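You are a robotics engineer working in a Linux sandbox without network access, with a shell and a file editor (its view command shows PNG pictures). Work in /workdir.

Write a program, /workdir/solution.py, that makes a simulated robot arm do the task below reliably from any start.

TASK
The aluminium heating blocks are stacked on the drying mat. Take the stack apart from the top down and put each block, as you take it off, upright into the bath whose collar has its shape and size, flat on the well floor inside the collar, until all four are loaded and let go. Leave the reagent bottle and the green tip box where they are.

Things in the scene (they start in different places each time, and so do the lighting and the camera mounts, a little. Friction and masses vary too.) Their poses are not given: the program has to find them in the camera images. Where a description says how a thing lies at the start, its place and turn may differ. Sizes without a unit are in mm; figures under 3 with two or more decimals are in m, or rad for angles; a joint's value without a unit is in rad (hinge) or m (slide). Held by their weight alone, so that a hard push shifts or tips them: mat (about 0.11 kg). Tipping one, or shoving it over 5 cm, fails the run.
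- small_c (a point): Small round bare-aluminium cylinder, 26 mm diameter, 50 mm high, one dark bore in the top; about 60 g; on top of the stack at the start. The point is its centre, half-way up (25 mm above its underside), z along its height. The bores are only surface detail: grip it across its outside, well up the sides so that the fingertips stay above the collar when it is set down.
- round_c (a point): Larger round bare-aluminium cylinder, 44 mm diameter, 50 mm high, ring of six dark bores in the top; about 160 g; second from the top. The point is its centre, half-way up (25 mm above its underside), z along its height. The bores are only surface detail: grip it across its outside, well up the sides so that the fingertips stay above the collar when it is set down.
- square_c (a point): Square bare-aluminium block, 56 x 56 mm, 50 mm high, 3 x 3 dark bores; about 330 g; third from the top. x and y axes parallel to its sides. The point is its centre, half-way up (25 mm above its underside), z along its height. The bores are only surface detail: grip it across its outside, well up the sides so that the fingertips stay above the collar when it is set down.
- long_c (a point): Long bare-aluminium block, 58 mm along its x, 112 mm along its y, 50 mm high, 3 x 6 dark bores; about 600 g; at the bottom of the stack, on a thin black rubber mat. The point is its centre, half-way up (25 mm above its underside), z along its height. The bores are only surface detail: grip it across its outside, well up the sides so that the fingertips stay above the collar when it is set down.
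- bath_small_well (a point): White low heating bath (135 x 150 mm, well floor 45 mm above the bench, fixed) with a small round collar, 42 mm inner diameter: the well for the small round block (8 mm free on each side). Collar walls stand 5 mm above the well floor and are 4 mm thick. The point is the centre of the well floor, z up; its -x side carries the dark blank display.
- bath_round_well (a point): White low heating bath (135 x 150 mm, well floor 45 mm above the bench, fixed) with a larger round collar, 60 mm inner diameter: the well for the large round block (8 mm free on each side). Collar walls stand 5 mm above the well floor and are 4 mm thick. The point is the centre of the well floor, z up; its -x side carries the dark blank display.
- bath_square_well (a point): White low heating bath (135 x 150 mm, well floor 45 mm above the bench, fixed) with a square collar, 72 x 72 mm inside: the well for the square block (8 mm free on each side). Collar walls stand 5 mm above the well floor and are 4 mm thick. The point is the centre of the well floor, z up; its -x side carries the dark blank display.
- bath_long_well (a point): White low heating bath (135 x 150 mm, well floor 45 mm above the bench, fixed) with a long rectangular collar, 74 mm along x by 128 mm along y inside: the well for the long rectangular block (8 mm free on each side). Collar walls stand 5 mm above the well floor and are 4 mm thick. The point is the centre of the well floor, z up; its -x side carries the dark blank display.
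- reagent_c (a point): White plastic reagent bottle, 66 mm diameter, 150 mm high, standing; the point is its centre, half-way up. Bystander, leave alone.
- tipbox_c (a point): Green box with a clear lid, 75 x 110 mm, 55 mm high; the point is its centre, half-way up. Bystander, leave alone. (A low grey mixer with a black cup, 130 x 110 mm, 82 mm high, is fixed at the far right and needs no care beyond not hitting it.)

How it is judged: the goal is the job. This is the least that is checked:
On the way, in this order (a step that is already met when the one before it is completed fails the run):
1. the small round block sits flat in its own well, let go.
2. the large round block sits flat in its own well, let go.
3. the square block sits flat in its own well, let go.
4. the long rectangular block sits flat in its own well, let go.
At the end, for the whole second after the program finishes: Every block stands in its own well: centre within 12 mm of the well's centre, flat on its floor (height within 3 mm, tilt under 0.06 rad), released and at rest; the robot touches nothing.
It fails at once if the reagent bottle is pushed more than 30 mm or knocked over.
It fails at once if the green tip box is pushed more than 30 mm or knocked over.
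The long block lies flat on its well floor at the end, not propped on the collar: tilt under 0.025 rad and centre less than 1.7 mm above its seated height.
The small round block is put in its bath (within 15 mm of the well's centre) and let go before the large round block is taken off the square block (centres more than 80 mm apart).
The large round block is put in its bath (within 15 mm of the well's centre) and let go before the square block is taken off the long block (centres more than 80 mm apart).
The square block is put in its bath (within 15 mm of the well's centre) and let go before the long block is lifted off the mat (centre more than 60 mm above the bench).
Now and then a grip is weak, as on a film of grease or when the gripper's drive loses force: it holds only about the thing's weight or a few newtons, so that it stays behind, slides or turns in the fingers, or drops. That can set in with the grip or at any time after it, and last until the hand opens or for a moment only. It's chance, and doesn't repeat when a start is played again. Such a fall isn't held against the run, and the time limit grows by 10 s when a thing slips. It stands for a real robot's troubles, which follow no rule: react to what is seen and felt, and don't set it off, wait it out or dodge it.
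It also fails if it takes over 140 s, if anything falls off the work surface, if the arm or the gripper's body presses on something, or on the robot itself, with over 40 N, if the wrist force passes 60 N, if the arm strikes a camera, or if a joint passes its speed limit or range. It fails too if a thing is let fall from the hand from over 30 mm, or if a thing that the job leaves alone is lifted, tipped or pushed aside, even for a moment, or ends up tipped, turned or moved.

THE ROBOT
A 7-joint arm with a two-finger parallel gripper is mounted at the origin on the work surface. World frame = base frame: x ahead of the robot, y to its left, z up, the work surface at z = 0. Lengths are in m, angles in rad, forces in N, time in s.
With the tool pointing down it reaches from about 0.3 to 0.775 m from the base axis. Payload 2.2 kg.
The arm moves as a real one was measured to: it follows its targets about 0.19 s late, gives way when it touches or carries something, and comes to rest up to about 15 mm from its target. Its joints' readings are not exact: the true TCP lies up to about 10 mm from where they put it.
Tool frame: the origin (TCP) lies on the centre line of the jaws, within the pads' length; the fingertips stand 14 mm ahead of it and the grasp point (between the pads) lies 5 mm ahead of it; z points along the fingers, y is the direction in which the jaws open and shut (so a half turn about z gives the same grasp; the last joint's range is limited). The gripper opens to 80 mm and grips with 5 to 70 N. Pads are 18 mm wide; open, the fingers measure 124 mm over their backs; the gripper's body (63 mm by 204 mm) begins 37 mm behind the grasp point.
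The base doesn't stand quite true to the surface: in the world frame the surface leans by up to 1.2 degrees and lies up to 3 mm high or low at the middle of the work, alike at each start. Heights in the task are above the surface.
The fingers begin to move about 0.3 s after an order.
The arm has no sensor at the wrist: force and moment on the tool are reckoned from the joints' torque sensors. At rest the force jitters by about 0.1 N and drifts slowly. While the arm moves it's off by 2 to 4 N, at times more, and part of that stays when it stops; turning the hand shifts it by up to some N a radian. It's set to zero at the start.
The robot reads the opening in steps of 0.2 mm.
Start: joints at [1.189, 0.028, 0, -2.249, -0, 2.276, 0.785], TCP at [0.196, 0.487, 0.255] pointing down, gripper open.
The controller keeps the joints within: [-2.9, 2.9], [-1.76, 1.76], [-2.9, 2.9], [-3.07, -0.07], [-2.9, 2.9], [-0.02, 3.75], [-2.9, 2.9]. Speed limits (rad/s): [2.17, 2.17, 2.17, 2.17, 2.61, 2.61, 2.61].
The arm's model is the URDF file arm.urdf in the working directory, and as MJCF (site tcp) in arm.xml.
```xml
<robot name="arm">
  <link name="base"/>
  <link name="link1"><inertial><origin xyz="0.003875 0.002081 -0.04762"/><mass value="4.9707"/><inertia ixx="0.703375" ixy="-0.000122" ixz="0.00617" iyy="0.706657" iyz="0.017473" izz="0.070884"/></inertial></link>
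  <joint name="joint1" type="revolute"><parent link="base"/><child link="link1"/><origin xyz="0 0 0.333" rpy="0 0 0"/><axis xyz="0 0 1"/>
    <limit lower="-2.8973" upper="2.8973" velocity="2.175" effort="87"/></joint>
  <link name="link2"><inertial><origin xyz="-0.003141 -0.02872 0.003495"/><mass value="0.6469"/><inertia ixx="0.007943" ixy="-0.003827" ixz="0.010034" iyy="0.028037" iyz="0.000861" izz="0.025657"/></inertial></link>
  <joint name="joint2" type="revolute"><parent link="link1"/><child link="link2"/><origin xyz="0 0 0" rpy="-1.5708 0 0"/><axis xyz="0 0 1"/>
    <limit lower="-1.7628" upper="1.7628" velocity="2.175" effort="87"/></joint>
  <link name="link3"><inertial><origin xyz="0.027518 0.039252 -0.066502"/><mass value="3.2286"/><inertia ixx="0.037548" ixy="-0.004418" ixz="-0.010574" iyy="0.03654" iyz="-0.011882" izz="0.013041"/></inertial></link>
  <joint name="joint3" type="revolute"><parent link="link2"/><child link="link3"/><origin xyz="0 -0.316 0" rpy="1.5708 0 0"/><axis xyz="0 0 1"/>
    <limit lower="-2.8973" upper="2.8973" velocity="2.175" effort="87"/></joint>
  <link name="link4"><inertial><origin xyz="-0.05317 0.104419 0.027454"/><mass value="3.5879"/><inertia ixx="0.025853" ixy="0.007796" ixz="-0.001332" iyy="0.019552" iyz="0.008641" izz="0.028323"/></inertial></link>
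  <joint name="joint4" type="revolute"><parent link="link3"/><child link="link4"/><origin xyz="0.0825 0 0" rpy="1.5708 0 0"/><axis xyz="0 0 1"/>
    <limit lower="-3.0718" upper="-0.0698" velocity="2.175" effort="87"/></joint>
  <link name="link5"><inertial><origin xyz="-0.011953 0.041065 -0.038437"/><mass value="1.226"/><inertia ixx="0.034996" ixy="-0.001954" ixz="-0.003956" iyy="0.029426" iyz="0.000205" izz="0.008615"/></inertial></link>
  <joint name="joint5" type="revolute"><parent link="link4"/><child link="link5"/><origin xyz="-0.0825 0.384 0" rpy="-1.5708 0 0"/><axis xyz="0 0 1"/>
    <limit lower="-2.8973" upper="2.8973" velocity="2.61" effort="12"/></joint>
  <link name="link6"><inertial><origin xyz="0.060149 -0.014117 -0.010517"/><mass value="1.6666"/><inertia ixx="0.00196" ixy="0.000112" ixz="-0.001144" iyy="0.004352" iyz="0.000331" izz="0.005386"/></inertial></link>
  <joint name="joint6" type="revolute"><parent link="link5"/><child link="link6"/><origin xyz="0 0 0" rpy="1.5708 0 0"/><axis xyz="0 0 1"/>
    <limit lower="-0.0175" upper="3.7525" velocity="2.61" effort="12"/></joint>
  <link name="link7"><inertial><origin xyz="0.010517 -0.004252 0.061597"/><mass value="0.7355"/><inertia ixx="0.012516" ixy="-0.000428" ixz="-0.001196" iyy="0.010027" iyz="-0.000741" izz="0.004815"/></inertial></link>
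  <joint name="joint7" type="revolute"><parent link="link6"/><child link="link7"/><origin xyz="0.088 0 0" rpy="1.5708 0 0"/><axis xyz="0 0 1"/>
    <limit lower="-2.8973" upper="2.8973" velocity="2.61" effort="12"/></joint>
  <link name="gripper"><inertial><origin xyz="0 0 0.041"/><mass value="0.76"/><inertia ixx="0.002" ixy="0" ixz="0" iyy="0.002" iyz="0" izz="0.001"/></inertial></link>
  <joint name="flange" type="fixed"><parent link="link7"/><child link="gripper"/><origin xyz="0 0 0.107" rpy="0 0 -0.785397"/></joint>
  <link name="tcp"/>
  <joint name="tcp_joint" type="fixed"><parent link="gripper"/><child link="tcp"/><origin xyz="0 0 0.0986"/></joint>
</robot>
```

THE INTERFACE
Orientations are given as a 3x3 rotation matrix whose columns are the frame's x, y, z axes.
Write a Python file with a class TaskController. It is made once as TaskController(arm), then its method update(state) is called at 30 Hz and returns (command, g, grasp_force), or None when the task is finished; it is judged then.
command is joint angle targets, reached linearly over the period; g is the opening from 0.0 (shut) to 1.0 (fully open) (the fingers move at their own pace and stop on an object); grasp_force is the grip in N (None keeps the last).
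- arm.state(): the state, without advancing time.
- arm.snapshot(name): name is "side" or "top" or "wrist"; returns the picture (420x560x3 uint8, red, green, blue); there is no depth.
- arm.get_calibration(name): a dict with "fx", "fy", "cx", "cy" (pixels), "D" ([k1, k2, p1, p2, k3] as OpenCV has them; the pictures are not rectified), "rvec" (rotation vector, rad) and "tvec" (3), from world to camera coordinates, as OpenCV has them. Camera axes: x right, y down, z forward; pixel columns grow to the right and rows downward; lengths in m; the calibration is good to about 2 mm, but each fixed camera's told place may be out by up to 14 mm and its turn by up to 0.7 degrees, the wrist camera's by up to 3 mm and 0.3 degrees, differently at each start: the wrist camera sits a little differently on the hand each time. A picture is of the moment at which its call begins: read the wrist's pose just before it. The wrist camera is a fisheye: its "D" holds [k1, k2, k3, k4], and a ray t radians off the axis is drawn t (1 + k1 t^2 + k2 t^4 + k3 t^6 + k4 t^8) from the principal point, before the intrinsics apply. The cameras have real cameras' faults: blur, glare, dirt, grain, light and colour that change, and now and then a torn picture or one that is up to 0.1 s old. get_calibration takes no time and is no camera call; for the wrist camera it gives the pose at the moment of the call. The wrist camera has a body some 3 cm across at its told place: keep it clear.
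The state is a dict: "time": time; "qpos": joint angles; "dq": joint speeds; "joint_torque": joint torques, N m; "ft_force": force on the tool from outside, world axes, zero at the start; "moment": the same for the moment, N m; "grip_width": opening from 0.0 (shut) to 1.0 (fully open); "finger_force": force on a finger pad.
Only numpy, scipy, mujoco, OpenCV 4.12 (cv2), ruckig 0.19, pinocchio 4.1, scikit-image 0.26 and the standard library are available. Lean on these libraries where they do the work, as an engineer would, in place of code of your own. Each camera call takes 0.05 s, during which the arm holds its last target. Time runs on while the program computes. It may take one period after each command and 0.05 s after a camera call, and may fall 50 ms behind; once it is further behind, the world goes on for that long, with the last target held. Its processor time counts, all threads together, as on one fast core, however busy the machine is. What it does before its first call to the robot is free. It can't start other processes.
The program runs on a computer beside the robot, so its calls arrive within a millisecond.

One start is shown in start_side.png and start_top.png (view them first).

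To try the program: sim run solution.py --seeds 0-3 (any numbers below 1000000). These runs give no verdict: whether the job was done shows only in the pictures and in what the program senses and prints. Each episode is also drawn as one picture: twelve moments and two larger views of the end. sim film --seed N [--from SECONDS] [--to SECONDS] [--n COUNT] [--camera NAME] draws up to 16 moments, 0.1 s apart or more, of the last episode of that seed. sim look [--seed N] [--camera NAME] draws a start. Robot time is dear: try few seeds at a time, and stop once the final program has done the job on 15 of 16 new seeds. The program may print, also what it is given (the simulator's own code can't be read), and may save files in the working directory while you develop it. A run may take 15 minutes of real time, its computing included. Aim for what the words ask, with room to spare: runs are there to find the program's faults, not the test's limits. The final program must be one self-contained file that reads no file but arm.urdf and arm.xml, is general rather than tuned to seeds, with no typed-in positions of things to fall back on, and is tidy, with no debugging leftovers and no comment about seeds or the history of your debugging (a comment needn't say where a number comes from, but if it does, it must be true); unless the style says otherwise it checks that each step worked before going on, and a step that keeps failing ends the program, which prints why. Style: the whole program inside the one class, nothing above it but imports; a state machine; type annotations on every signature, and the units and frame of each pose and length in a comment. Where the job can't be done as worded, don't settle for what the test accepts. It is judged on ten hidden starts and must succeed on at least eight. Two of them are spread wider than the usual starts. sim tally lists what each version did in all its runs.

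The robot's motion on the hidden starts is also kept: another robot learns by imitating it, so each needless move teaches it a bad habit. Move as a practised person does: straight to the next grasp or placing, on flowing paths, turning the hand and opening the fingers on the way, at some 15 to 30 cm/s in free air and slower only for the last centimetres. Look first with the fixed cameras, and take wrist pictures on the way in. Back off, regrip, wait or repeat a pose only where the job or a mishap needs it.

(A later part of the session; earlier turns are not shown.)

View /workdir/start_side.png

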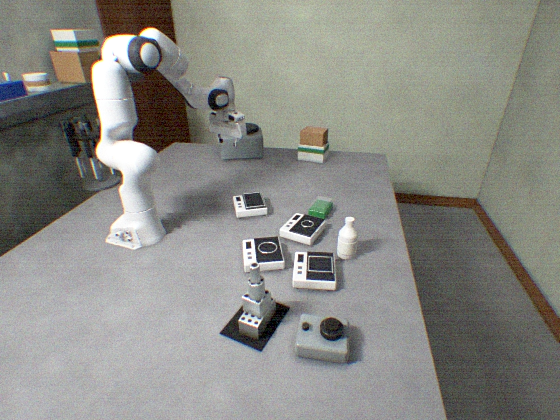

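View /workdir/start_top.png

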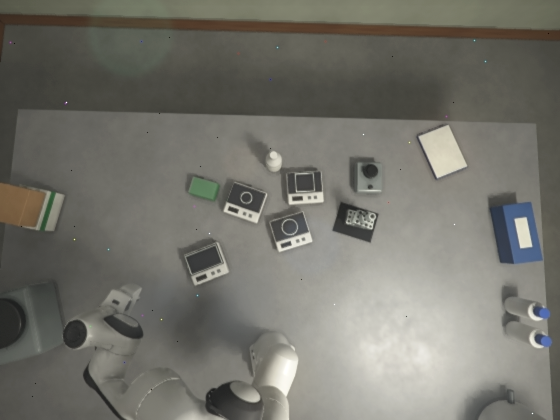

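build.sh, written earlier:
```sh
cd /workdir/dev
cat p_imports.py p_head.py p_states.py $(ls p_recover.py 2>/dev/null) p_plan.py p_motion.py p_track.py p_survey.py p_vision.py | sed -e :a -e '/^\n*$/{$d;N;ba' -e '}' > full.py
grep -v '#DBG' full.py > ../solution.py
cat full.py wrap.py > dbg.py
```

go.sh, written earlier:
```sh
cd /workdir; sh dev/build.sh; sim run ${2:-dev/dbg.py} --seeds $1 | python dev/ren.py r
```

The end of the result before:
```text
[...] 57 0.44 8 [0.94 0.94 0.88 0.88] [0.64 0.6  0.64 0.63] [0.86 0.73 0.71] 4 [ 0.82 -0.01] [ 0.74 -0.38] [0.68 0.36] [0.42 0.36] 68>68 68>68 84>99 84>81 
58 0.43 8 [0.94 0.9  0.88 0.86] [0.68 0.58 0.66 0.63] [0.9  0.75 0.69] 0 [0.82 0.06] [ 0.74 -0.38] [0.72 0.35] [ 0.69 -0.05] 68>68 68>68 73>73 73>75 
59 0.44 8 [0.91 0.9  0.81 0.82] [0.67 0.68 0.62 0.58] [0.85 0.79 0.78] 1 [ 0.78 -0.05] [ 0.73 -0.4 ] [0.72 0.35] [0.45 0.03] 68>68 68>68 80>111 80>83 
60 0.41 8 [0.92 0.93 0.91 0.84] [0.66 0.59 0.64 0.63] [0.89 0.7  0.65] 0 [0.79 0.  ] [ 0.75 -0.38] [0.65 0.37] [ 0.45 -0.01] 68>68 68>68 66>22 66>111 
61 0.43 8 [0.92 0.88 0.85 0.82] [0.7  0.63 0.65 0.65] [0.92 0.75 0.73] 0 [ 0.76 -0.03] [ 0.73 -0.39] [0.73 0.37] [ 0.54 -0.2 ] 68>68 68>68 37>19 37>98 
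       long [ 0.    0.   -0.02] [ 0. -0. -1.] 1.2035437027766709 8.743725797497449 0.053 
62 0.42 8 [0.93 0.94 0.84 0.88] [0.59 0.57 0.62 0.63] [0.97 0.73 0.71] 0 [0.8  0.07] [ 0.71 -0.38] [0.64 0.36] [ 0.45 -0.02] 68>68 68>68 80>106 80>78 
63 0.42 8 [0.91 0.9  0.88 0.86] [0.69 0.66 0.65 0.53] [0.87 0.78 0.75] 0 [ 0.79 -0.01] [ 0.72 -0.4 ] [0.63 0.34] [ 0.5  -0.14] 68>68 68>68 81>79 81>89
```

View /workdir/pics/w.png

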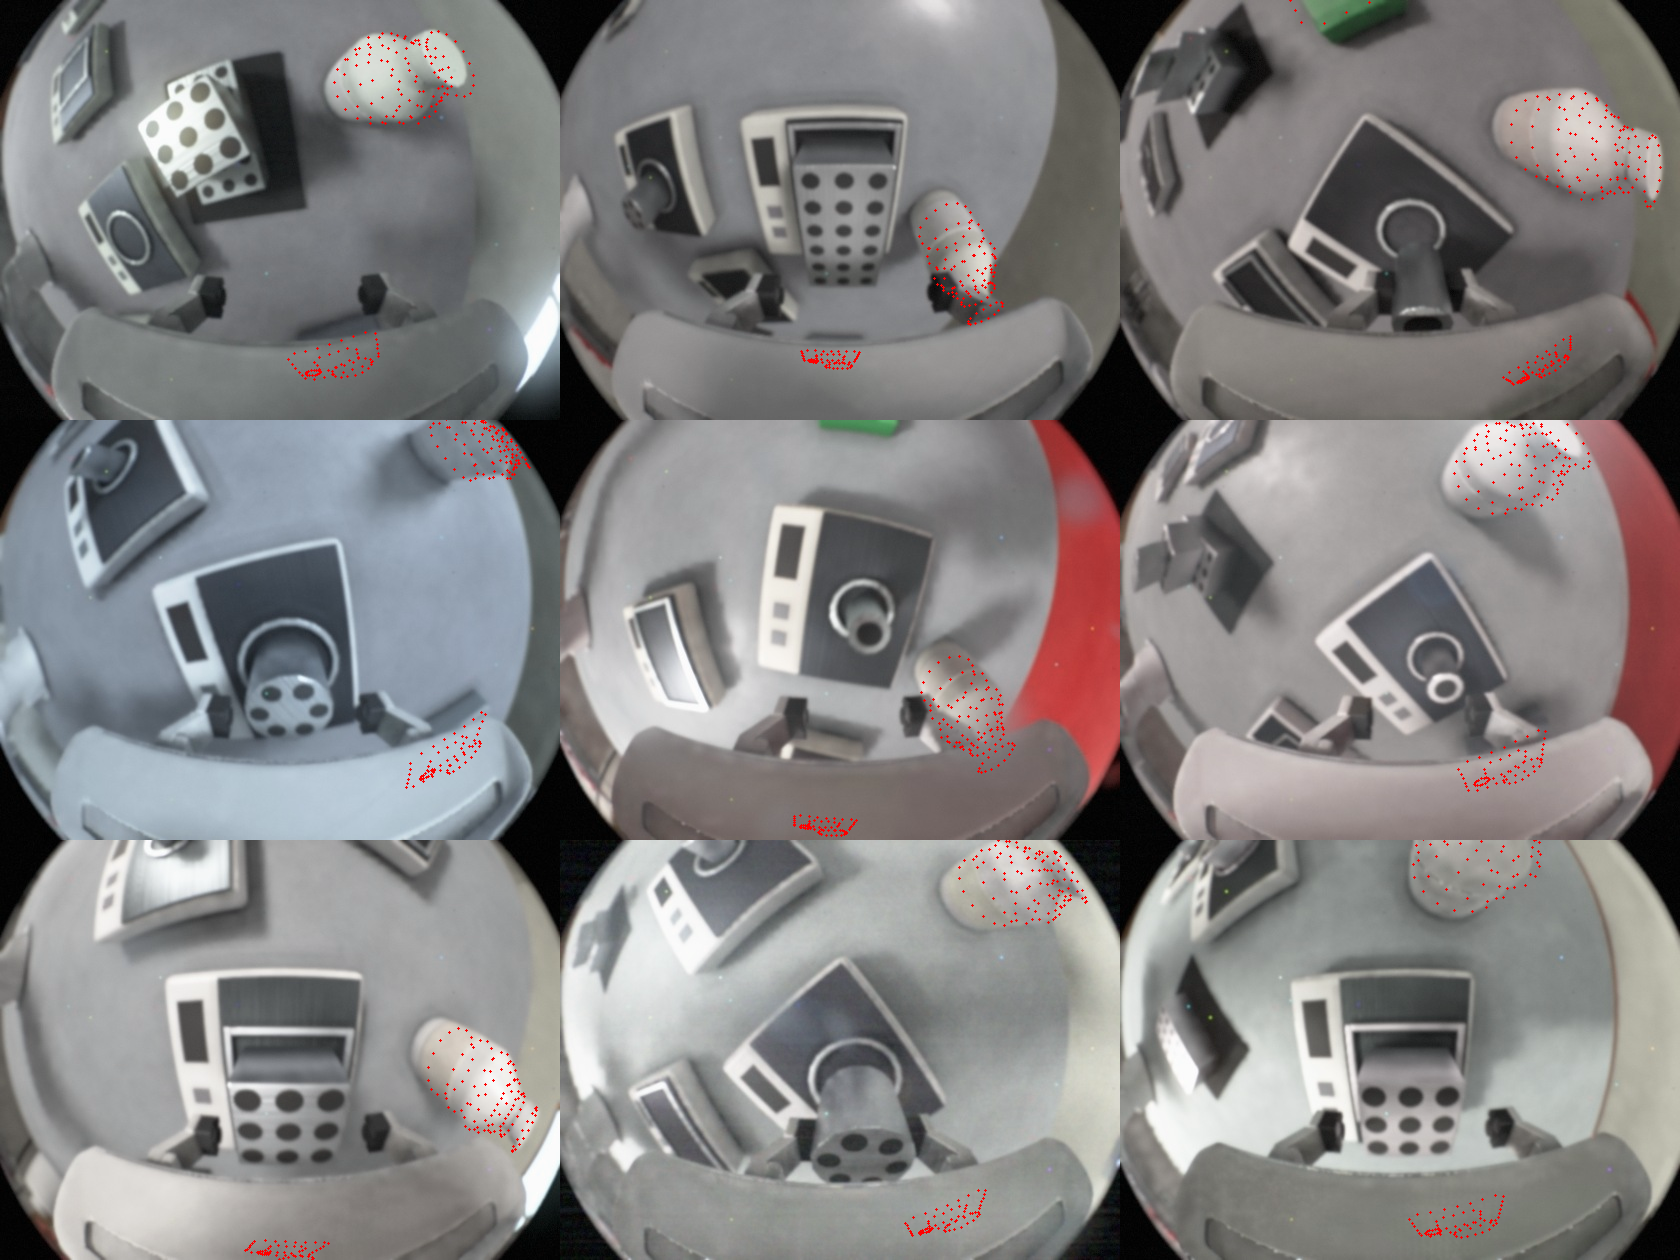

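```bash
cd /workdir; PYTHONPATH=dev python - <<'E'
from ed import *
sub('p_survey','''        caps = [pose for _, pose in self._search_bench(view, "cap", 0.150, [0.0], 80, 0.075)][:20]
''','''        taken = KDTree(np.vstack([np.zeros((1, 2)), *(self._apply(pose, self.shapes[name])[:, :2]
                                                      for name, pose in self.layout.items())]))
        caps = [pose for _, pose in self._search_bench(view, "cap", 0.150, [0.0], 120, 0.0)
                if taken.query(pose[:2, 3])[0] > 0.028][:20]
''')
sub('p_plan','''            room = self._clearance(self._hand_boxes(), self._apply(np.linalg.inv(hand), nearby))
''','''            room = self._room(station, nearby)
''','''    def _reachable''','''    def _room(self, station: np.ndarray, obstacles: np.ndarray) -> float:
        """Clearance (m) between the hand at a station and world points (m)."""
        return self._clearance(self._hand_boxes(), self._apply(np.linalg.inv(self._hand_pose(station)), obstacles))

    def _reachable''')
sub('p_states','''            self._sight(view, self.block)
            self._sight_baths(view)
            self._retarget(next(self._stations(self.poses[self.block], self.grip, self.goal)))
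''','''            unseen = not self.sightings.get(self.block)
            self._sight(view, self.block)
            self._sight_baths(view)
            self._retarget(next(self._stations(self.poses[self.block], self.grip, self.goal)))
            first_sight = unseen and self.sightings.get(self.block) and self.stopover is None
            if first_sight and self._room(self.goal, self._obstacles(False)) < 0.006:  # it lies other than expected
                self._start_approach()
                return
''')
E
sh dev/build.sh; OMP_NUM_THREADS=1 python dev/t_survey.py 0 64 | grep -v '^ ' | cut -d'[' -f1,4,5 | paste - - 
python - <<'E'
import sys;sys.path.insert(0,'dev')
from off import *
cv2.imwrite('pics/w.png',np.hstack([cv2.resize(load(f's{s}')['top']['im'][0][120:320,130:430,::-1],None,fx=3,fy=3,interpolation=cv2.INTER_CUBIC) for s in(24,52)]))
E
```

View /workdir/pics/w.png

```text
0 0.42 8 [0.9  0.68 0.6 ] 1 [ 0.84 -0.01] 	1 0.43 8 [0.96 0.78 0.72] 1 [ 0.82 -0.03] 
2 0.44 8 [0.79 0.66 0.65] 0 [0.84 0.  ] 	3 0.45 8 [0.82 0.65 0.64] 0 [0.83 0.01] 
4 0.44 8 [0.91 0.69 0.64] 1 [0.76 0.02] 	5 0.42 8 [0.89 0.69 0.64] 0 [ 0.8  -0.02] 
6 0.41 8 [0.87 0.65 0.57] 1 [0.82 0.02] 	7 0.41 8 [0.9  0.69 0.64] 0 [ 0.77 -0.03] 
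8 0.39 8 [0.92 0.69 0.63] 1 [0.8  0.02] 	9 0.39 8 [0.85 0.55 0.52] 0 [ 0.78 -0.04] 
10 0.40 8 [0.9  0.64 0.6 ] 0 [0.74 0.01] 	11 0.40 8 [0.92 0.62 0.59] 0 [ 0.75 -0.05] 
12 0.41 8 [0.83 0.7  0.67] 2 [ 0.85 -0.02] 	13 0.42 8 [0.81 0.6  0.55] 0 [0.8  0.03] 
14 0.42 8 [0.85 0.76 0.72] 0 [0.81 0.01] 	15 0.40 8 [0.89 0.64 0.61] 0 [0.76 0.02] 
16 0.44 8 [0.88 0.61 0.6 ] 0 [0.73 0.  ] 	17 0.41 8 [0.86 0.74 0.64] 3 [0.8 0. ] 
18 0.39 8 [0.92 0.66 0.58] 0 [0.8  0.04] 	19 0.43 8 [0.88 0.67 0.65] 0 [0.82 0.04] 
20 0.44 8 [0.9  0.65 0.65] 0 [ 0.79 -0.01] 	21 0.43 8 [0.9  0.76 0.69] 0 [0.81 0.01] 
22 0.43 8 [0.86 0.71 0.67] 0 [ 0.76 -0.  ] 	23 0.44 8 [0.88 0.71 0.71] 0 [ 0.8  -0.04] 
24 0.45 8 [0.88 0.73 0.68] 1 [0.84 0.01] 	25 0.46 8 [0.83 0.64 0.61] 1 [0.79 0.01] 
26 0.44 8 [0.94 0.72 0.67] 0 [0.81 0.03] 	27 0.44 8 [0.91 0.72 0.66] 0 [0.76 0.01] 
28 0.45 8 [0.85 0.7  0.69] 1 [0.8  0.03] 	29 0.44 8 [0.87 0.7  0.7 ] 0 [0.74 0.03] 
30 0.43 8 [0.82 0.67 0.64] 2 [0.77 0.01] 	31 0.42 8 [0.95 0.6  0.57] 0 [ 0.81 -0.03] 
32 0.43 8 [0.87 0.7  0.68] 0 [0.83 0.07] 	33 0.44 8 [0.96 0.72 0.71] 0 [0.78 0.  ] 
34 0.43 8 [0.86 0.72 0.68] 0 [ 0.78 -0.05] 	35 0.44 8 [0.93 0.78 0.78] 0 [0.73 0.02] 
36 0.41 8 [0.88 0.66 0.63] 0 [0.78 0.  ] 	37 0.41 8 [0.84 0.6  0.53] 0 [0.8  0.01] 
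38 0.40 8 [0.88 0.73 0.67] 1 [0.83 0.05] 	39 0.41 8 [0.86 0.67 0.66] 0 [0.78 0.02] 
40 0.40 8 [0.86 0.74 0.66] 1 [0.76 0.02] 	41 0.40 8 [0.86 0.64 0.63] 0 [0.8  0.02] 
42 0.41 8 [0.86 0.71 0.66] 0 [0.81 0.  ] 	43 0.39 8 [0.95 0.67 0.67] 0 [0.78 0.03] 
44 0.41 8 [0.88 0.73 0.6 ] 0 [0.77 0.02] 	45 0.44 8 [0.95 0.82 0.73] 0 [ 0.78 -0.06] 
46 0.44 8 [0.95 0.69 0.62] 0 [ 0.81 -0.03] 	47 0.46 8 [0.88 0.73 0.69] 0 [0.8  0.04] 
48 0.45 8 [0.86 0.72 0.69] 3 [ 0.75 -0.02] 	49 0.45 8 [0.8  0.76 0.68] 0 [0.8  0.02] 
50 0.45 8 [0.84 0.64 0.62] 1 [ 0.78 -0.03] 	51 0.41 8 [0.84 0.7  0.66] 2 [0.79 0.02] 
52 0.44 8 [0.77 0.63 0.62] 4 [ 0.82 -0.04] 	53 0.41 8 [0.9  0.63 0.63] 0 [ 0.75 -0.03] 
54 0.43 8 [0.96 0.59 0.58] 0 [0.77 0.04] 	55 0.43 8 [0.92 0.72 0.66] 1 [0.76 0.01] 
56 0.42 8 [0.8  0.58 0.57] 0 [ 0.81 -0.04] 	57 0.42 8 [0.86 0.65 0.64] 1 [ 0.82 -0.01] 
58 0.43 8 [0.9  0.75 0.67] 0 [0.82 0.06] 	59 0.42 8 [0.85 0.76 0.71] 1 [ 0.78 -0.05] 
60 0.42 8 [0.89 0.65 0.59] 0 [0.79 0.  ] 	61 0.42 8 [0.92 0.75 0.73] 0 [ 0.76 -0.03] 
62 0.43 8 [0.97 0.71 0.7 ] 0 [0.8  0.07] 	63 0.44 8 [0.87 0.66 0.66] 0 [ 0.79 -0.01]
```

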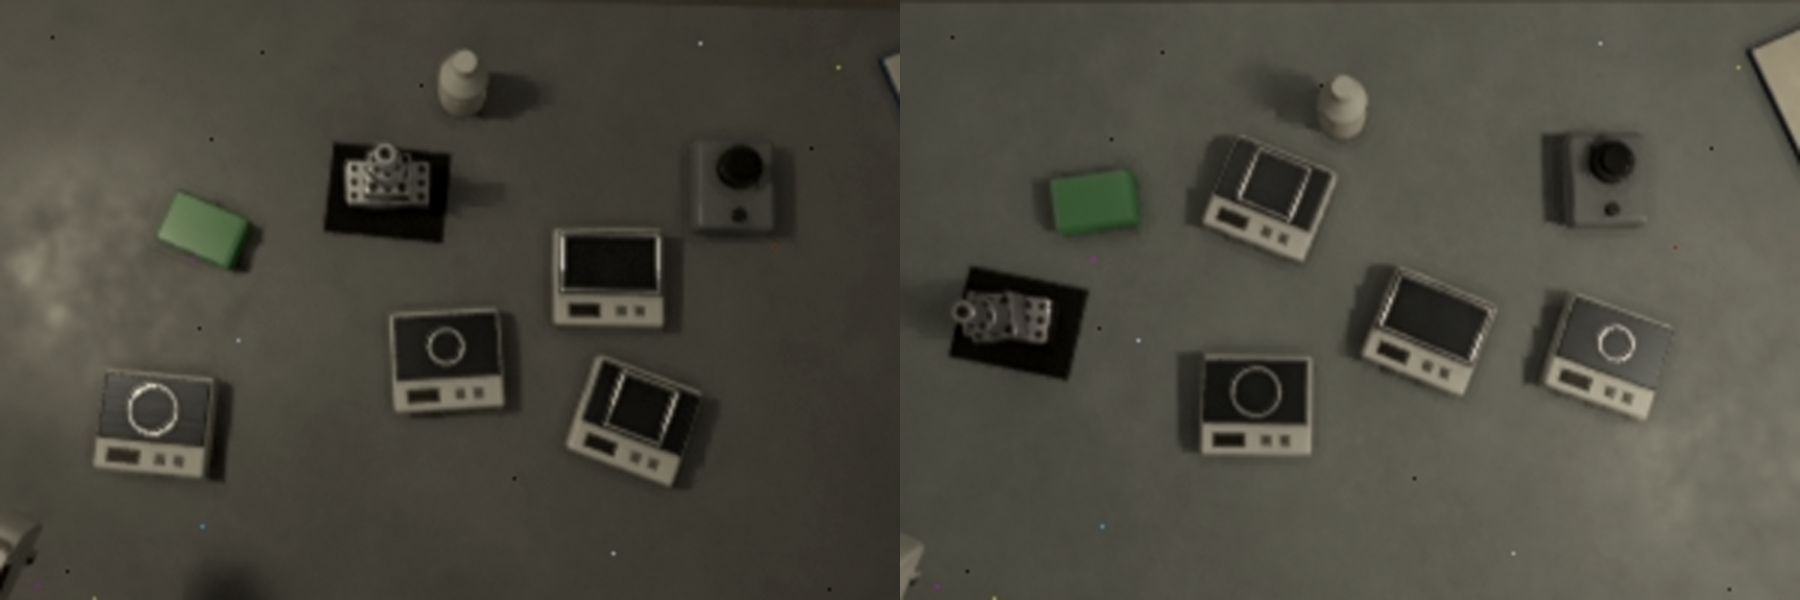

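```bash
cd /workdir; cat > /tmp/g.py <<'E'
import sys;sys.path.insert(0,'dev')
from off import *
d=load('s24');c=C(A(d['state']));it=iter(d['top']['im']);c.arm.snapshot=lambda n:next(it);c.arm.get_calibration=lambda n:d['top']['cal'];v=c._top_view()
for s,p in c._search_bench(v,"bath",.045,np.radians(np.arange(0,360,12)),12,0):print('%.2f'%s,p[:2,3],'%.2f'%c._yaw(p))
c._find_baths(v);print({k:(p[:2,3],round(c._yaw(p),2)) for k,p in c.layout.items()})
E
python /tmp/g.py; PYTHONPATH=dev python - <<'E'
from ed import *
meth('p_survey','_find_baths','''
    def _find_baths(self, view: SimpleNamespace) -> None:
        """Enter the four baths in the layout, each under the block that its collar takes."""
        def detail(image: np.ndarray) -> np.ndarray:
            return image - 0.8 * cv2.blur(image, (17, 17))

        found = self._search_bench(view, "bath", self.WELL_FLOOR, np.radians(np.arange(0, 360, 9)), 12, 0.0)
        cell, slack = 0.002, 6  # m, and cells by which a match may be out
        grid = self._grid((-0.019, 0, 0.002), (30 + slack, 34 + slack), cell)
        pictures = [detail(self._bath_picture(block, grid))[slack:-slack, slack:-slack] for block in self.BLOCKS]
        likeness, poses = np.zeros((len(pictures), len(found))), {}
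        for (column, (_, pose)), turn in product(enumerate(found), np.linspace(-0.12, 0.12, 5)):
            pose = pose @ self._pose((0, 0, 0), turn)
            patch = detail(self._sample(view.grey, self._project(view, self._apply(pose, grid))))
            for row, picture in enumerate(pictures):
                _, score, _, at = cv2.minMaxLoc(cv2.matchTemplate(patch, picture, cv2.TM_CCOEFF_NORMED))
                if score > likeness[row, column]:
                    likeness[row, column] = score
                    poses[row, column] = pose @ self._pose((*(np.subtract(at, slack) * cell), 0))
        self.dbg = likeness  #DBG
        for row, column in zip(*linear_sum_assignment(likeness, maximize=True)):
            name = "bath_" + self.BLOCKS[row]
            fit = self._fit(view, name, poses[row, column], self.LEVEL) if likeness[row, column] > 0.55 else None
            if fit:
                self.layout[name] = fit.pose
''')
sub('p_vision','''            "deck": deck,
''','')
E
sh dev/build.sh; python /tmp/g.py | tail -1; OMP_NUM_THREADS=1 python dev/t_survey.py 0 64 | grep -v '^ ' | cut -d'[' -f1,2,3 | paste - - 
```

```text
0.85 [0.38  0.415] 0.00
0.80 [0.475 0.015] 0.00
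0.77 [ 0.59 -0.2 ] 0.00
0.75 [ 0.465 -0.19 ] 3.14
0.61 [ 0.285 -0.185] 2.72
0.58 [0.25 0.42] 3.14
0.52 [0.35  0.025] 3.14
0.50 [ 0.375 -0.305] -0.42
0.48 [0.45 0.14] 1.68
0.45 [ 0.69  -0.195] 0.00
0.44 [ 0.54 -0.31] -1.68
0.40 [ 0.425 -0.095] -1.68
{'bath_small': (array([0.476, 0.02 ]), 0.08), 'bath_round': (array([0.379, 0.41 ]), -0.07), 'bath_square': (array([ 0.283, -0.191]), 2.81), 'bath_long': (array([ 0.594, -0.199]), 0.01)}
{'bath_small': (array([0.476, 0.021]), 0.08), 'bath_round': (array([0.379, 0.41 ]), -0.07), 'bath_square': (array([ 0.401, -0.241]), -0.33), 'bath_long': (array([ 0.594, -0.198]), 0.0)}
0 0.58 8 [0.9  0.88 0.82 0.85] [0.67 0.66 0.63 0.57] 	1 0.58 8 [0.86 0.86 0.79 0.76] [0.67 0.62 0.62 0.65] 
2 0.57 8 [0.9  0.88 0.89 0.83] [0.69 0.64 0.62 0.6 ] 	3 0.58 8 [0.88 0.87 0.82 0.79] [0.67 0.64 0.61 0.6 ] 
4 0.55 8 [0.87 0.86 0.81 0.77] [0.66 0.64 0.61 0.64] 	5 0.55 8 [0.89 0.87 0.83 0.82] [0.66 0.65 0.63 0.62] 
6 0.53 8 [0.9  0.88 0.87 0.83] [0.68 0.6  0.58 0.59] 	7 0.56 8 [0.89 0.88 0.84 0.79] [0.67 0.6  0.58 0.57] 
8 0.55 8 [0.9  0.9  0.91 0.87] [0.65 0.64 0.61 0.58] 	9 0.55 8 [0.9  0.88 0.9  0.66] [0.59 0.61 0.58 0.58] 
10 0.57 8 [0.89 0.86 0.86 0.8 ] [0.65 0.62 0.59 0.64] 	11 0.57 8 [0.87 0.89 0.83 0.77] [0.68 0.62 0.55 0.63] 
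12 0.59 8 [0.91 0.88 0.89 0.87] [0.64 0.61 0.58 0.54] 	13 0.56 8 [0.92 0.9  0.9  0.82] [0.68 0.65 0.59 0.55] 
14 0.58 8 [0.91 0.86 0.8  0.76] [0.7  0.64 0.64 0.62] 	15 0.56 8 [0.9  0.88 0.82 0.73] [0.68 0.63 0.66 0.61] 
16 0.54 8 [0.89 0.91 0.88 0.82] [0.67 0.65 0.63 0.61] 	17 0.54 8 [0.85 0.92 0.9  0.82] [0.66 0.62 0.6  0.58] 
18 0.57 8 [0.87 0.84 0.8  0.83] [0.63 0.66 0.6  0.62] 	19 0.56 8 [0.91 0.9  0.89 0.84] [0.65 0.64 0.61 0.59] 
20 0.57 8 [0.9  0.88 0.82 0.81] [0.7  0.66 0.66 0.65] 	21 0.54 8 [0.87 0.89 0.89 0.74] [0.71 0.67 0.61 0.54] 
22 0.54 8 [0.89 0.88 0.84 0.77] [0.66 0.63 0.58 0.61] 	23 0.57 8 [0.91 0.89 0.84 0.8 ] [0.65 0.59 0.57 0.61] 
24 0.56 8 [0.89 0.89 0.88 0.87] [0.62 0.61 0.57 0.54] 	25 0.56 8 [0.87 0.86 0.85 0.74] [0.65 0.59 0.58 0.58] 
26 0.52 8 [0.89 0.87 0.87 0.77] [0.68 0.65 0.65 0.59] 	27 0.55 8 [0.88 0.86 0.84 0.72] [0.66 0.65 0.59 0.6 ] 
28 0.58 8 [0.88 0.9  0.89 0.81] [0.64 0.64 0.57 0.56] 	29 0.57 8 [0.87 0.89 0.89 0.81] [0.65 0.64 0.61 0.59] 
30 0.53 8 [0.87 0.85 0.83 0.82] [0.68 0.64 0.61 0.6 ] 	31 0.54 8 [0.9  0.87 0.88 0.83] [0.67 0.67 0.65 0.6 ] 
32 0.56 8 [0.9  0.87 0.9  0.87] [0.58 0.63 0.6  0.54] 	33 0.56 8 [0.9  0.9  0.84 0.81] [0.65 0.67 0.64 0.62] 
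34 0.56 8 [0.91 0.88 0.9  0.83] [0.67 0.63 0.59 0.56] 	35 0.53 8 [0.92 0.91 0.85 0.84] [0.64 0.67 0.6  0.63] 
36 0.55 8 [0.88 0.88 0.83 0.8 ] [0.65 0.64 0.6  0.62] 	37 0.56 8 [0.91 0.9  0.88 0.76] [0.65 0.61 0.52 0.6 ] 
38 0.56 8 [0.89 0.83 0.8  0.83] [0.67 0.65 0.61 0.59] 	39 0.58 8 [0.85 0.86 0.85 0.75] [0.66 0.61 0.64 0.6 ] 
40 0.53 8 [0.9  0.85 0.84 0.78] [0.65 0.64 0.65 0.6 ] 	41 0.56 8 [0.92 0.87 0.84 0.81] [0.63 0.61 0.63 0.56] 
42 0.55 8 [0.88 0.9  0.79 0.79] [0.65 0.62 0.62 0.57] 	43 0.57 8 [0.91 0.89 0.84 0.84] [0.65 0.6  0.61 0.61] 
44 0.58 8 [0.9  0.83 0.86 0.78] [0.67 0.66 0.62 0.56] 	45 0.52 8 [0.89 0.86 0.89 0.86] [0.64 0.65 0.62 0.58] 
46 0.55 8 [0.89 0.86 0.86 0.87] [0.67 0.63 0.61 0.61] 	47 0.57 8 [0.91 0.89 0.77 0.82] [0.67 0.65 0.6  0.59] 
48 0.58 8 [0.88 0.87 0.86 0.77] [0.68 0.67 0.63 0.59] 	49 0.58 8 [0.87 0.87 0.8  0.84] [0.65 0.59 0.59 0.58] 
50 0.58 8 [0.89 0.88 0.87 0.81] [0.66 0.6  0.66 0.62] 	51 0.53 8 [0.89 0.89 0.89 0.78] [0.68 0.68 0.65 0.56] 
52 0.57 8 [0.9  0.87 0.9  0.85] [0.67 0.65 0.58 0.56] 	53 0.57 8 [0.89 0.91 0.88 0.85] [0.62 0.61 0.61 0.57] 
54 0.55 8 [0.89 0.89 0.81 0.85] [0.65 0.57 0.56 0.6 ] 	55 0.56 8 [0.9  0.9  0.88 0.79] [0.68 0.66 0.64 0.61] 
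56 0.55 8 [0.88 0.88 0.77 0.83] [0.63 0.58 0.53 0.58] 	57 0.56 8 [0.9  0.89 0.85 0.85] [0.65 0.61 0.62 0.62] 
58 0.58 8 [0.92 0.89 0.84 0.83] [0.68 0.58 0.62 0.61] 	59 0.59 8 [0.89 0.88 0.76 0.78] [0.69 0.68 0.61 0.56] 
60 0.55 8 [0.9  0.9  0.86 0.82] [0.63 0.61 0.62 0.63] 	61 0.58 8 [0.88 0.85 0.77 0.76] [0.7  0.63 0.61 0.63] 
62 0.58 8 [0.9  0.9  0.81 0.87] [0.6  0.59 0.58 0.6 ] 	63 0.58 8 [0.86 0.86 0.88 0.81] [0.7  0.66 0.62 0.54]
```

```bash
cd /workdir; OMP_NUM_THREADS=1 python dev/t_survey.py 0 64 | grep -v '^ ' | cut -d'[' -f5- > /tmp/old; PYTHONPATH=dev python - <<'E'
from ed import *
sub('p_vision','(column, row), size - 4, -1.0','(column, row), min(size - 4, 7), -1.0')
sub('p_survey','360, 9)), 12, 0.0)','360, 9)), 22, 0.0)','np.linspace(-0.12, 0.12, 5)','(-0.06, 0.0, 0.06)','90, 9)), 10, 0.11)','90, 9)), 25, 0.11)','30)), 8, 0.1)','30)), 15, 0.1)')
E
sh dev/build.sh; OMP_NUM_THREADS=1 python dev/t_survey.py 0 64 | grep -v '^ ' > /tmp/new; cut -d'[' -f5- /tmp/new | diff - /tmp/old | grep -c '^<';  cut -d'[' -f5-8 /tmp/new | cut -d']' -f1-4 | diff - <(cut -d']' -f1-4 /tmp/old); cut -d']' -f1 /tmp/new | grep ' 0\.[0-6][0-9]* *\(0\.[0-9]* *\)*$'; sh dev/go.sh 24-31
```

```text
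2
9 0.60 8 [0.9  0.88 0.9  0.66
seed 24: ran (33.12 s, 0.57 s of it while the program computed)
  peaks (forces smoothed over 0.04 s; joint_speed as a share of its limit): {'wrist_N': 7.29, 'joint_speed': 0.61}
  printed:
    All four blocks are in their baths.
    8.9 seated small [-2.739  1.016 -1.836] [-0.007  0.001] 2.584
    15.6 seated round [-0.769 -1.989  1.075] [-0.03 -0.01] 1.628
    23.5 seated square [-0.663 -0.146  1.786] [-0.015  0.001] 0.319
    31.0 seated long [-0.501  0.422  1.624] [-0.015 -0.011] 0.989
seed 25: ran (40.73 s, 0.57 s of it while the program computed)
  peaks (forces smoothed over 0.04 s; joint_speed as a share of its limit): {'wrist_N': 7.02, 'joint_speed': 0.44}
  printed:
    All four blocks are in their baths.
    10.9 seated small [-1.167 -1.612 -0.293] [-0.004  0.008] 2.23
    19.7 seated round [-1.199 -0.274  0.227] [-0.019  0.013] 0.97
    29.9 seated square [-0.543 -1.029  0.554] [-0.024 -0.004] 0.86
    38.6 seated long [-0.824  0.136  0.698] [-0.016 -0.002] 0.287
seed 26: ran (31.39 s, 0.59 s of it while the program computed)
  peaks (forces smoothed over 0.04 s; joint_speed as a share of its limit): {'wrist_N': 7.43, 'joint_speed': 0.6}
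  printed:
    All four blocks are in their baths.
    8.1 seated small [-0.961  0.946  1.735] [-0.002 -0.008] 1.556
    14.7 seated round [-0.781  0.713  0.211] [-0.017  0.006] 0.415
    21.8 seated square [-0.371 -2.253  1.162] [-0.017 -0.01 ] 1.862
    29.2 seated long [-0.43   0.722  0.789] [-0.011 -0.001] 0.787
seed 27: ran (37.28 s, 0.57 s of it while the program computed)
  peaks (forces smoothed over 0.04 s; joint_speed as a share of its limit): {'wrist_N': 7.92, 'joint_speed': 0.33}
  printed:
    All four blocks are in their baths.
    8.8 seated small [ 0.078  0.948 -1.17 ] [-0.004 -0.003] 1.155
    16.9 seated round [-0.688 -1.739  0.319] [-0.024 -0.016] 1.055
    25.8 seated square [-1.213  1.171  0.97 ] [-0.021  0.015] 0.419
    35.0 seated long [-1.4    0.065  1.316] [-0.024  0.004] 0.353
seed 28: ran (33.52 s, 0.57 s of it while the program computed)
  peaks (forces smoothed over 0.04 s; joint_speed as a share of its limit): {'wrist_N': 8.29, 'joint_speed': 0.53}
  printed:
    At 5.5 s the small block needs another try: the grip went slack.
    All four blocks are in their baths.
    9.5 seated small [ 0.255 -1.174  0.853] [-0.004 -0.   ] 1.249
    16.1 seated round [-0.545  0.77  -0.766] [-0.031 -0.002] 1.3
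    22.9 seated square [-0.115  0.633  0.489] [-0.012  0.007] 0.514
    31.8 seated long [-3.256  2.165 -1.237] [-0.01 -0.02] 3.329
seed 29: ran (32.92 s, 0.58 s of it while the program computed)
  peaks (forces smoothed over 0.04 s; joint_speed as a share of its limit): {'wrist_N': 8.5, 'joint_speed': 0.46}
  printed:
    All four blocks are in their baths.
    8.6 seated small [-0.231 -1.024  1.398] [-0.008  0.001] 1.047
    15.4 seated round [-0.893 -0.976  0.793] [-0.022  0.006] 1.276
    22.8 seated square [0.024 0.63  0.737] [-0.005  0.005] 0.44
    30.8 seated long [-0.245 -1.849  0.667] [-0.024 -0.023] 0.972
seed 30: ran (39.59 s, 0.74 s of it while the program computed)
  peaks (forces smoothed over 0.04 s; joint_speed as a share of its limit): {'wrist_N': 7.92, 'joint_speed': 0.45}
  printed:
    At 29.3 s the long block needs another try: it is not to be seen where it was expected.
    All four blocks are in their baths.
    9.1 seated small [-1.229 -1.897  0.801] [-0.004  0.003] 2.258
    16.2 seated round [-0.644 -0.982  0.976] [-0.028 -0.009] 0.932
    24.9 seated square [-0.1    0.164  0.922] [-0.011 -0.003] 0.468
    32.3 found long [431.758 -83.199  46.239] [-0.008 -0.031  0.999]
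    32.3 seated long [-197.995   12.917  -49.075] [-0.011 -0.03 ] 197.676
    37.4 seated long [-1.511  0.689  0.595] [-0.008 -0.003] 1.294
seed 31: ran (33.44 s, 0.54 s of it while the program computed)
  peaks (forces smoothed over 0.04 s; joint_speed as a share of its limit): {'wrist_N': 7.3, 'joint_speed': 0.52}
  printed:
    All four blocks are in their baths.
    9.1 seated small [-0.42  -1.047  0.886] [-0.005 -0.   ] 1.034
    16.2 seated round [-0.15   0.368  0.85 ] [-0.02   0.003] 0.854
    23.9 seated square [-0.875 -1.422  0.404] [-0.023 -0.01 ] 0.986
    31.3 seated long [-1.337 -1.199  0.932] [-0.015 -0.01 ] 0.915
seed 24 drawn, picture: /workdir/pics/film_104_24.png
seed 25 drawn, picture: /workdir/pics/film_104_25.png
seed 26 drawn, picture: /workdir/pics/film_104_26.png
seed 27 drawn, picture: /workdir/pics/film_104_27.png
seed 28 drawn, picture: /workdir/pics/film_104_28.png
seed 29 drawn, picture: /workdir/pics/film_104_29.png
seed 30 drawn, picture: /workdir/pics/film_104_30.png
seed 31 drawn, picture: /workdir/pics/film_104_31.png
8 run
```

```bash
cd /workdir; python dev/off.py n r30 25.5 28 | grep -v bath; python dev/off.py np r28 22 33| grep -v load; python /tmp/c.py 30:27.5,28.5,33 28:28.5,29.5,30.5; cat > dev/stat.py <<'E'
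from off import *
for n in sys.argv[1:]:
    d=pickle.load(open(f'data/r{n}.pkl','rb'));L=d['log'];t=np.array([l['st']['time'] for l in L]);P=np.array([l['hand'][:3,3] for l in L]);v=np.linalg.norm(np.diff(P,axis=0),axis=1)/np.diff(t)
    t0=0;w={}
    for i in range(1,len(L)-1):
        if L[i]['state']!=L[i-1]['state']:t0=t[i]
        h=L[i]['hand'][2,3]-L[i]['goal'][2]
        if v[i]<.02 and h>.012 and (L[i]['state'] in('_lower','_descend') or t[i]-t0>.6):w[int(t[i])]=round(w.get(int(t[i]),0)+float(t[i+1]-t[i]),2)
    sh={b:np.round(np.median([a[-4] for _,a in d['notes'] if a[:2]==('sight',b)]),2).item() for b in B.BLOCKS+tuple('bath_'+b for b in B.BLOCKS)}
    print(n,'vmax %.2f'%v.max(),list(sh.values()),'load %.2f'%np.percentile([a[-2] for _,a in d['notes'] if a[0]=='load'],5),[round(float(a[4][2]),1) for _,a in d['notes'] if a[:2]==('STATE','_release')],w)
E
python dev/stat.py 24 25 26 27 28 29 30 31
```

View /workdir/pics/w.png

```text
25.89 sight long [427.1 -79.9  48.4] -3.052 [-0.007 -0.001  1.   ] share 1.0 0.944 v 0.253
26.07 sight long [429.6 -80.7  49.1] -3.053 [-0.006 -0.001  1.   ] share 1.0 1.0 v 0.259
26.26 sight long [431.9 -81.5  48.8] -3.058 [ 0.001 -0.014  1.   ] share 0.819 1.0 v 0.243
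26.44 sight long [433.3 -81.8  50.5] -3.059 [0.    0.001 1.   ] share 0.618 1.0 v 0.147
26.62 sight long [433.5 -81.8  50. ] -3.075 [ 0.006 -0.003  1.   ] share 0.688 1.0 v 0.064
26.81 sight long [434.5 -81.3  50.7] -3.043 [-0.007  0.     1.   ] share 0.542 1.0 v 0.093
26.99 sight long [434.6 -81.1  50.3] -3.046 [-0.002 -0.004  1.   ] share 0.59 1.0 v 0.076
27.18 sight long [434.8 -82.   49.2] -3.049 [ 0.003 -0.005  1.   ] share 0.507 1.0 v 0.022
27.36 sight long [434.6 -81.1  48.7] -3.056 [-0.007 -0.015  1.   ] share 0.514 1.0 v 0.011
27.54 sight long [434.7 -81.2  48.5] -3.054 [-0.005 -0.01   1.   ] share 0.507 1.0 v 0.004
27.73 sight long [434.6 -81.1  48.8] -3.055 [-0.007 -0.015  1.   ] share 0.521 1.0 v 0.003
27.91 sight long [434.7 -81.3  48.5] -3.055 [-0.006 -0.01   1.   ] share 0.5 1.0 v 0.0
22.22 STATE _release square off [-0.743  0.299  0.405] goal [ 0.645 -0.221  0.074  1.946  0.     0.   ]
22.65 grip long [ 0.    0.   -0.02] [ 0. -0. -1.] 0.964 4.5 [ 0.447  0.106  0.038  1.709 -0.    -0.   ]
22.65 STATE _approach long off [ 197.9 -326.7   36.6] goal [ 0.447  0.106  0.038  1.709 -0.    -0.   ]
22.85 sight bath_square [ 642.  -220.3   45.8] 0.369 [-0.009 -0.     1.   ] share 0.985 0.472 v 0.005
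22.85 seated square [-0.115  0.633  0.489] [-0.012  0.007] 0.514
24.32 sight long [441.9  95.   50.2] 0.137 [-0.011 -0.003  1.   ] share 0.993 1.0 v 0.286
24.50 sight long [443.7  94.5  50.8] 0.137 [-0.009 -0.003  1.   ] share 1.0 1.0 v 0.256
24.68 sight long [445.2  94.4  51. ] 0.137 [-0.006 -0.005  1.   ] share 0.993 1.0 v 0.217
24.87 sight long [446.2  94.5  50.9] 0.136 [-0.003 -0.009  1.   ] share 0.979 1.0 v 0.11
25.05 sight long [446.2  94.9  51.2] 0.134 [-0.003 -0.011  1.   ] share 0.986 1.0 v 0.071
25.13 STATE _descend long off [-3.9  0.3 67.6] goal [ 0.445  0.094  0.031  1.707 -0.    -0.   ]
25.23 sight long [446.   95.2  51.4] 0.139 [-0.004 -0.01   1.   ] share 0.861 1.0 v 0.09
25.42 sight long [445.8  95.5  52. ] 0.139 [-0.004 -0.014  1.   ] share 0.819 1.0 v 0.063
25.60 sight long [445.7  95.3  51.6] 0.141 [-0.007 -0.012  1.   ] share 0.701 1.0 v 0.057
25.90 STATE _close long off [-2.6 -0.1 10.9] goal [ 0.446  0.095  0.031  1.707 -0.    -0.   ]
26.50 STATE _carry long off [-15.4 546.3 -46.1] goal [ 0.461 -0.452  0.075  1.202 -0.     0.   ]
29.22 sight bath_long [ 434.7 -436.    51.1] -0.368 [0. 0. 1.] share 0.341 0.535 v 0.12
29.40 sight bath_long [ 453.3 -452.3   42.5] -0.362 [-0.005 -0.002  1.   ] share 0.815 0.318 v 0.073
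29.58 sight bath_long [ 454.9 -444.6   40.1] -0.376 [-0.004 -0.     1.   ] share 0.55 0.353 v 0.075
29.77 sight bath_long [ 456.8 -445.1   43.8] -0.367 [-0.007  0.001  1.   ] share 0.508 0.371 v 0.014
29.95 sight bath_long [ 453.6 -452.2   42. ] -0.363 [-0.007  0.001  1.   ] share 0.93 0.335 v 0.023
29.95 STATE _lower long off [ 6.1  2.1 19.7] goal [ 0.454 -0.452  0.071  1.207 -0.     0.   ]
30.13 sight bath_long [ 453.6 -452.3   41.9] -0.362 [-0.006  0.     1.   ] share 0.931 0.341 v 0.003
30.32 sight bath_long [ 453.6 -452.3   42. ] -0.36 [-0.007  0.001  1.   ] share 0.914 0.341 v 0.029
30.77 STATE _release long off [-1.722  1.549 -2.136] goal [ 0.454 -0.452  0.071  1.208 -0.     0.   ]
31.20 STATE _withdraw long off [-0.575  1.372 -2.173] goal [ 0.454 -0.452  0.071  1.208 -0.     0.   ]
31.40 sight bath_long [ 453.8 -451.7   41.8] -0.359 [-0.007  0.004  1.   ] share 0.873 0.324 v 0.001
31.58 sight bath_long [ 453.8 -451.9   42. ] -0.36 [-0.006  0.006  1.   ] share 0.873 0.324 v 0.045
31.77 sight bath_long [ 453.6 -452.2   42.1] -0.362 [-0.011 -0.001  1.   ] share 0.95 0.353 v 0.158
31.77 seated long [-3.256  2.165 -1.237] [-0.01 -0.02] 3.329
32.22 STATE None long off [ 3.2 -1.8 72.7] goal [ 0.454 -0.452  0.071  1.208 -0.     0.   ]
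24 vmax 0.80 [1.0, 1.0, 0.99, 0.99, 0.88, 0.9, 0.69, 0.69] load 0.25 [-2.6, 2.0, 2.7, 2.0] {0: 0.08, 31: 0.03}
25 vmax 0.77 [1.0, 1.0, 1.0, 0.99, 0.98, 0.93, 0.86, 0.75] load 0.83 [0.5, 0.8, 1.0, 1.1] {39: 0.06}
26 vmax 0.82 [1.0, 1.0, 1.0, 1.0, 0.9, 0.97, 0.88, 0.62] load 0.82 [2.0, -0.1, 1.7, 1.2] {16: 0.08, 27: 0.08, 28: 0.14, 30: 0.03}
27 vmax 0.77 [1.0, 1.0, 1.0, 0.98, 0.86, 0.83, 0.82, 0.77] load 0.26 [-3.3, 0.7, 1.4, 1.4] {0: 0.08, 24: 0.08, 35: 0.03}
28 vmax 0.79 [1.0, 1.0, 0.98, 0.98, 0.97, 0.85, 0.99, 0.87] load 0.21 [1.0, -1.5, 0.4, -2.1] {29: 0.16, 30: 0.23}
29 vmax 0.81 [1.0, 1.0, 1.0, 0.99, 1.0, 0.91, 0.87, 0.81] load 0.85 [1.6, 1.0, 0.8, 1.6] {}
30 vmax 0.76 [1.0, 0.89, 0.78, 0.53, 0.95, 0.95, 0.95, 0.73] load 0.82 [1.5, 0.8, 1.2, 2.6] {18: 0.31, 19: 0.96, 20: 0.65, 27: 0.76, 28: 0.91, 29: 0.25, 38: 0.03}
31 vmax 0.79 [1.0, 1.0, 1.0, 0.98, 0.95, 0.94, 0.89, 0.8] load 0.71 [2.0, 0.7, 0.5, 1.8] {0: 0.08}
```

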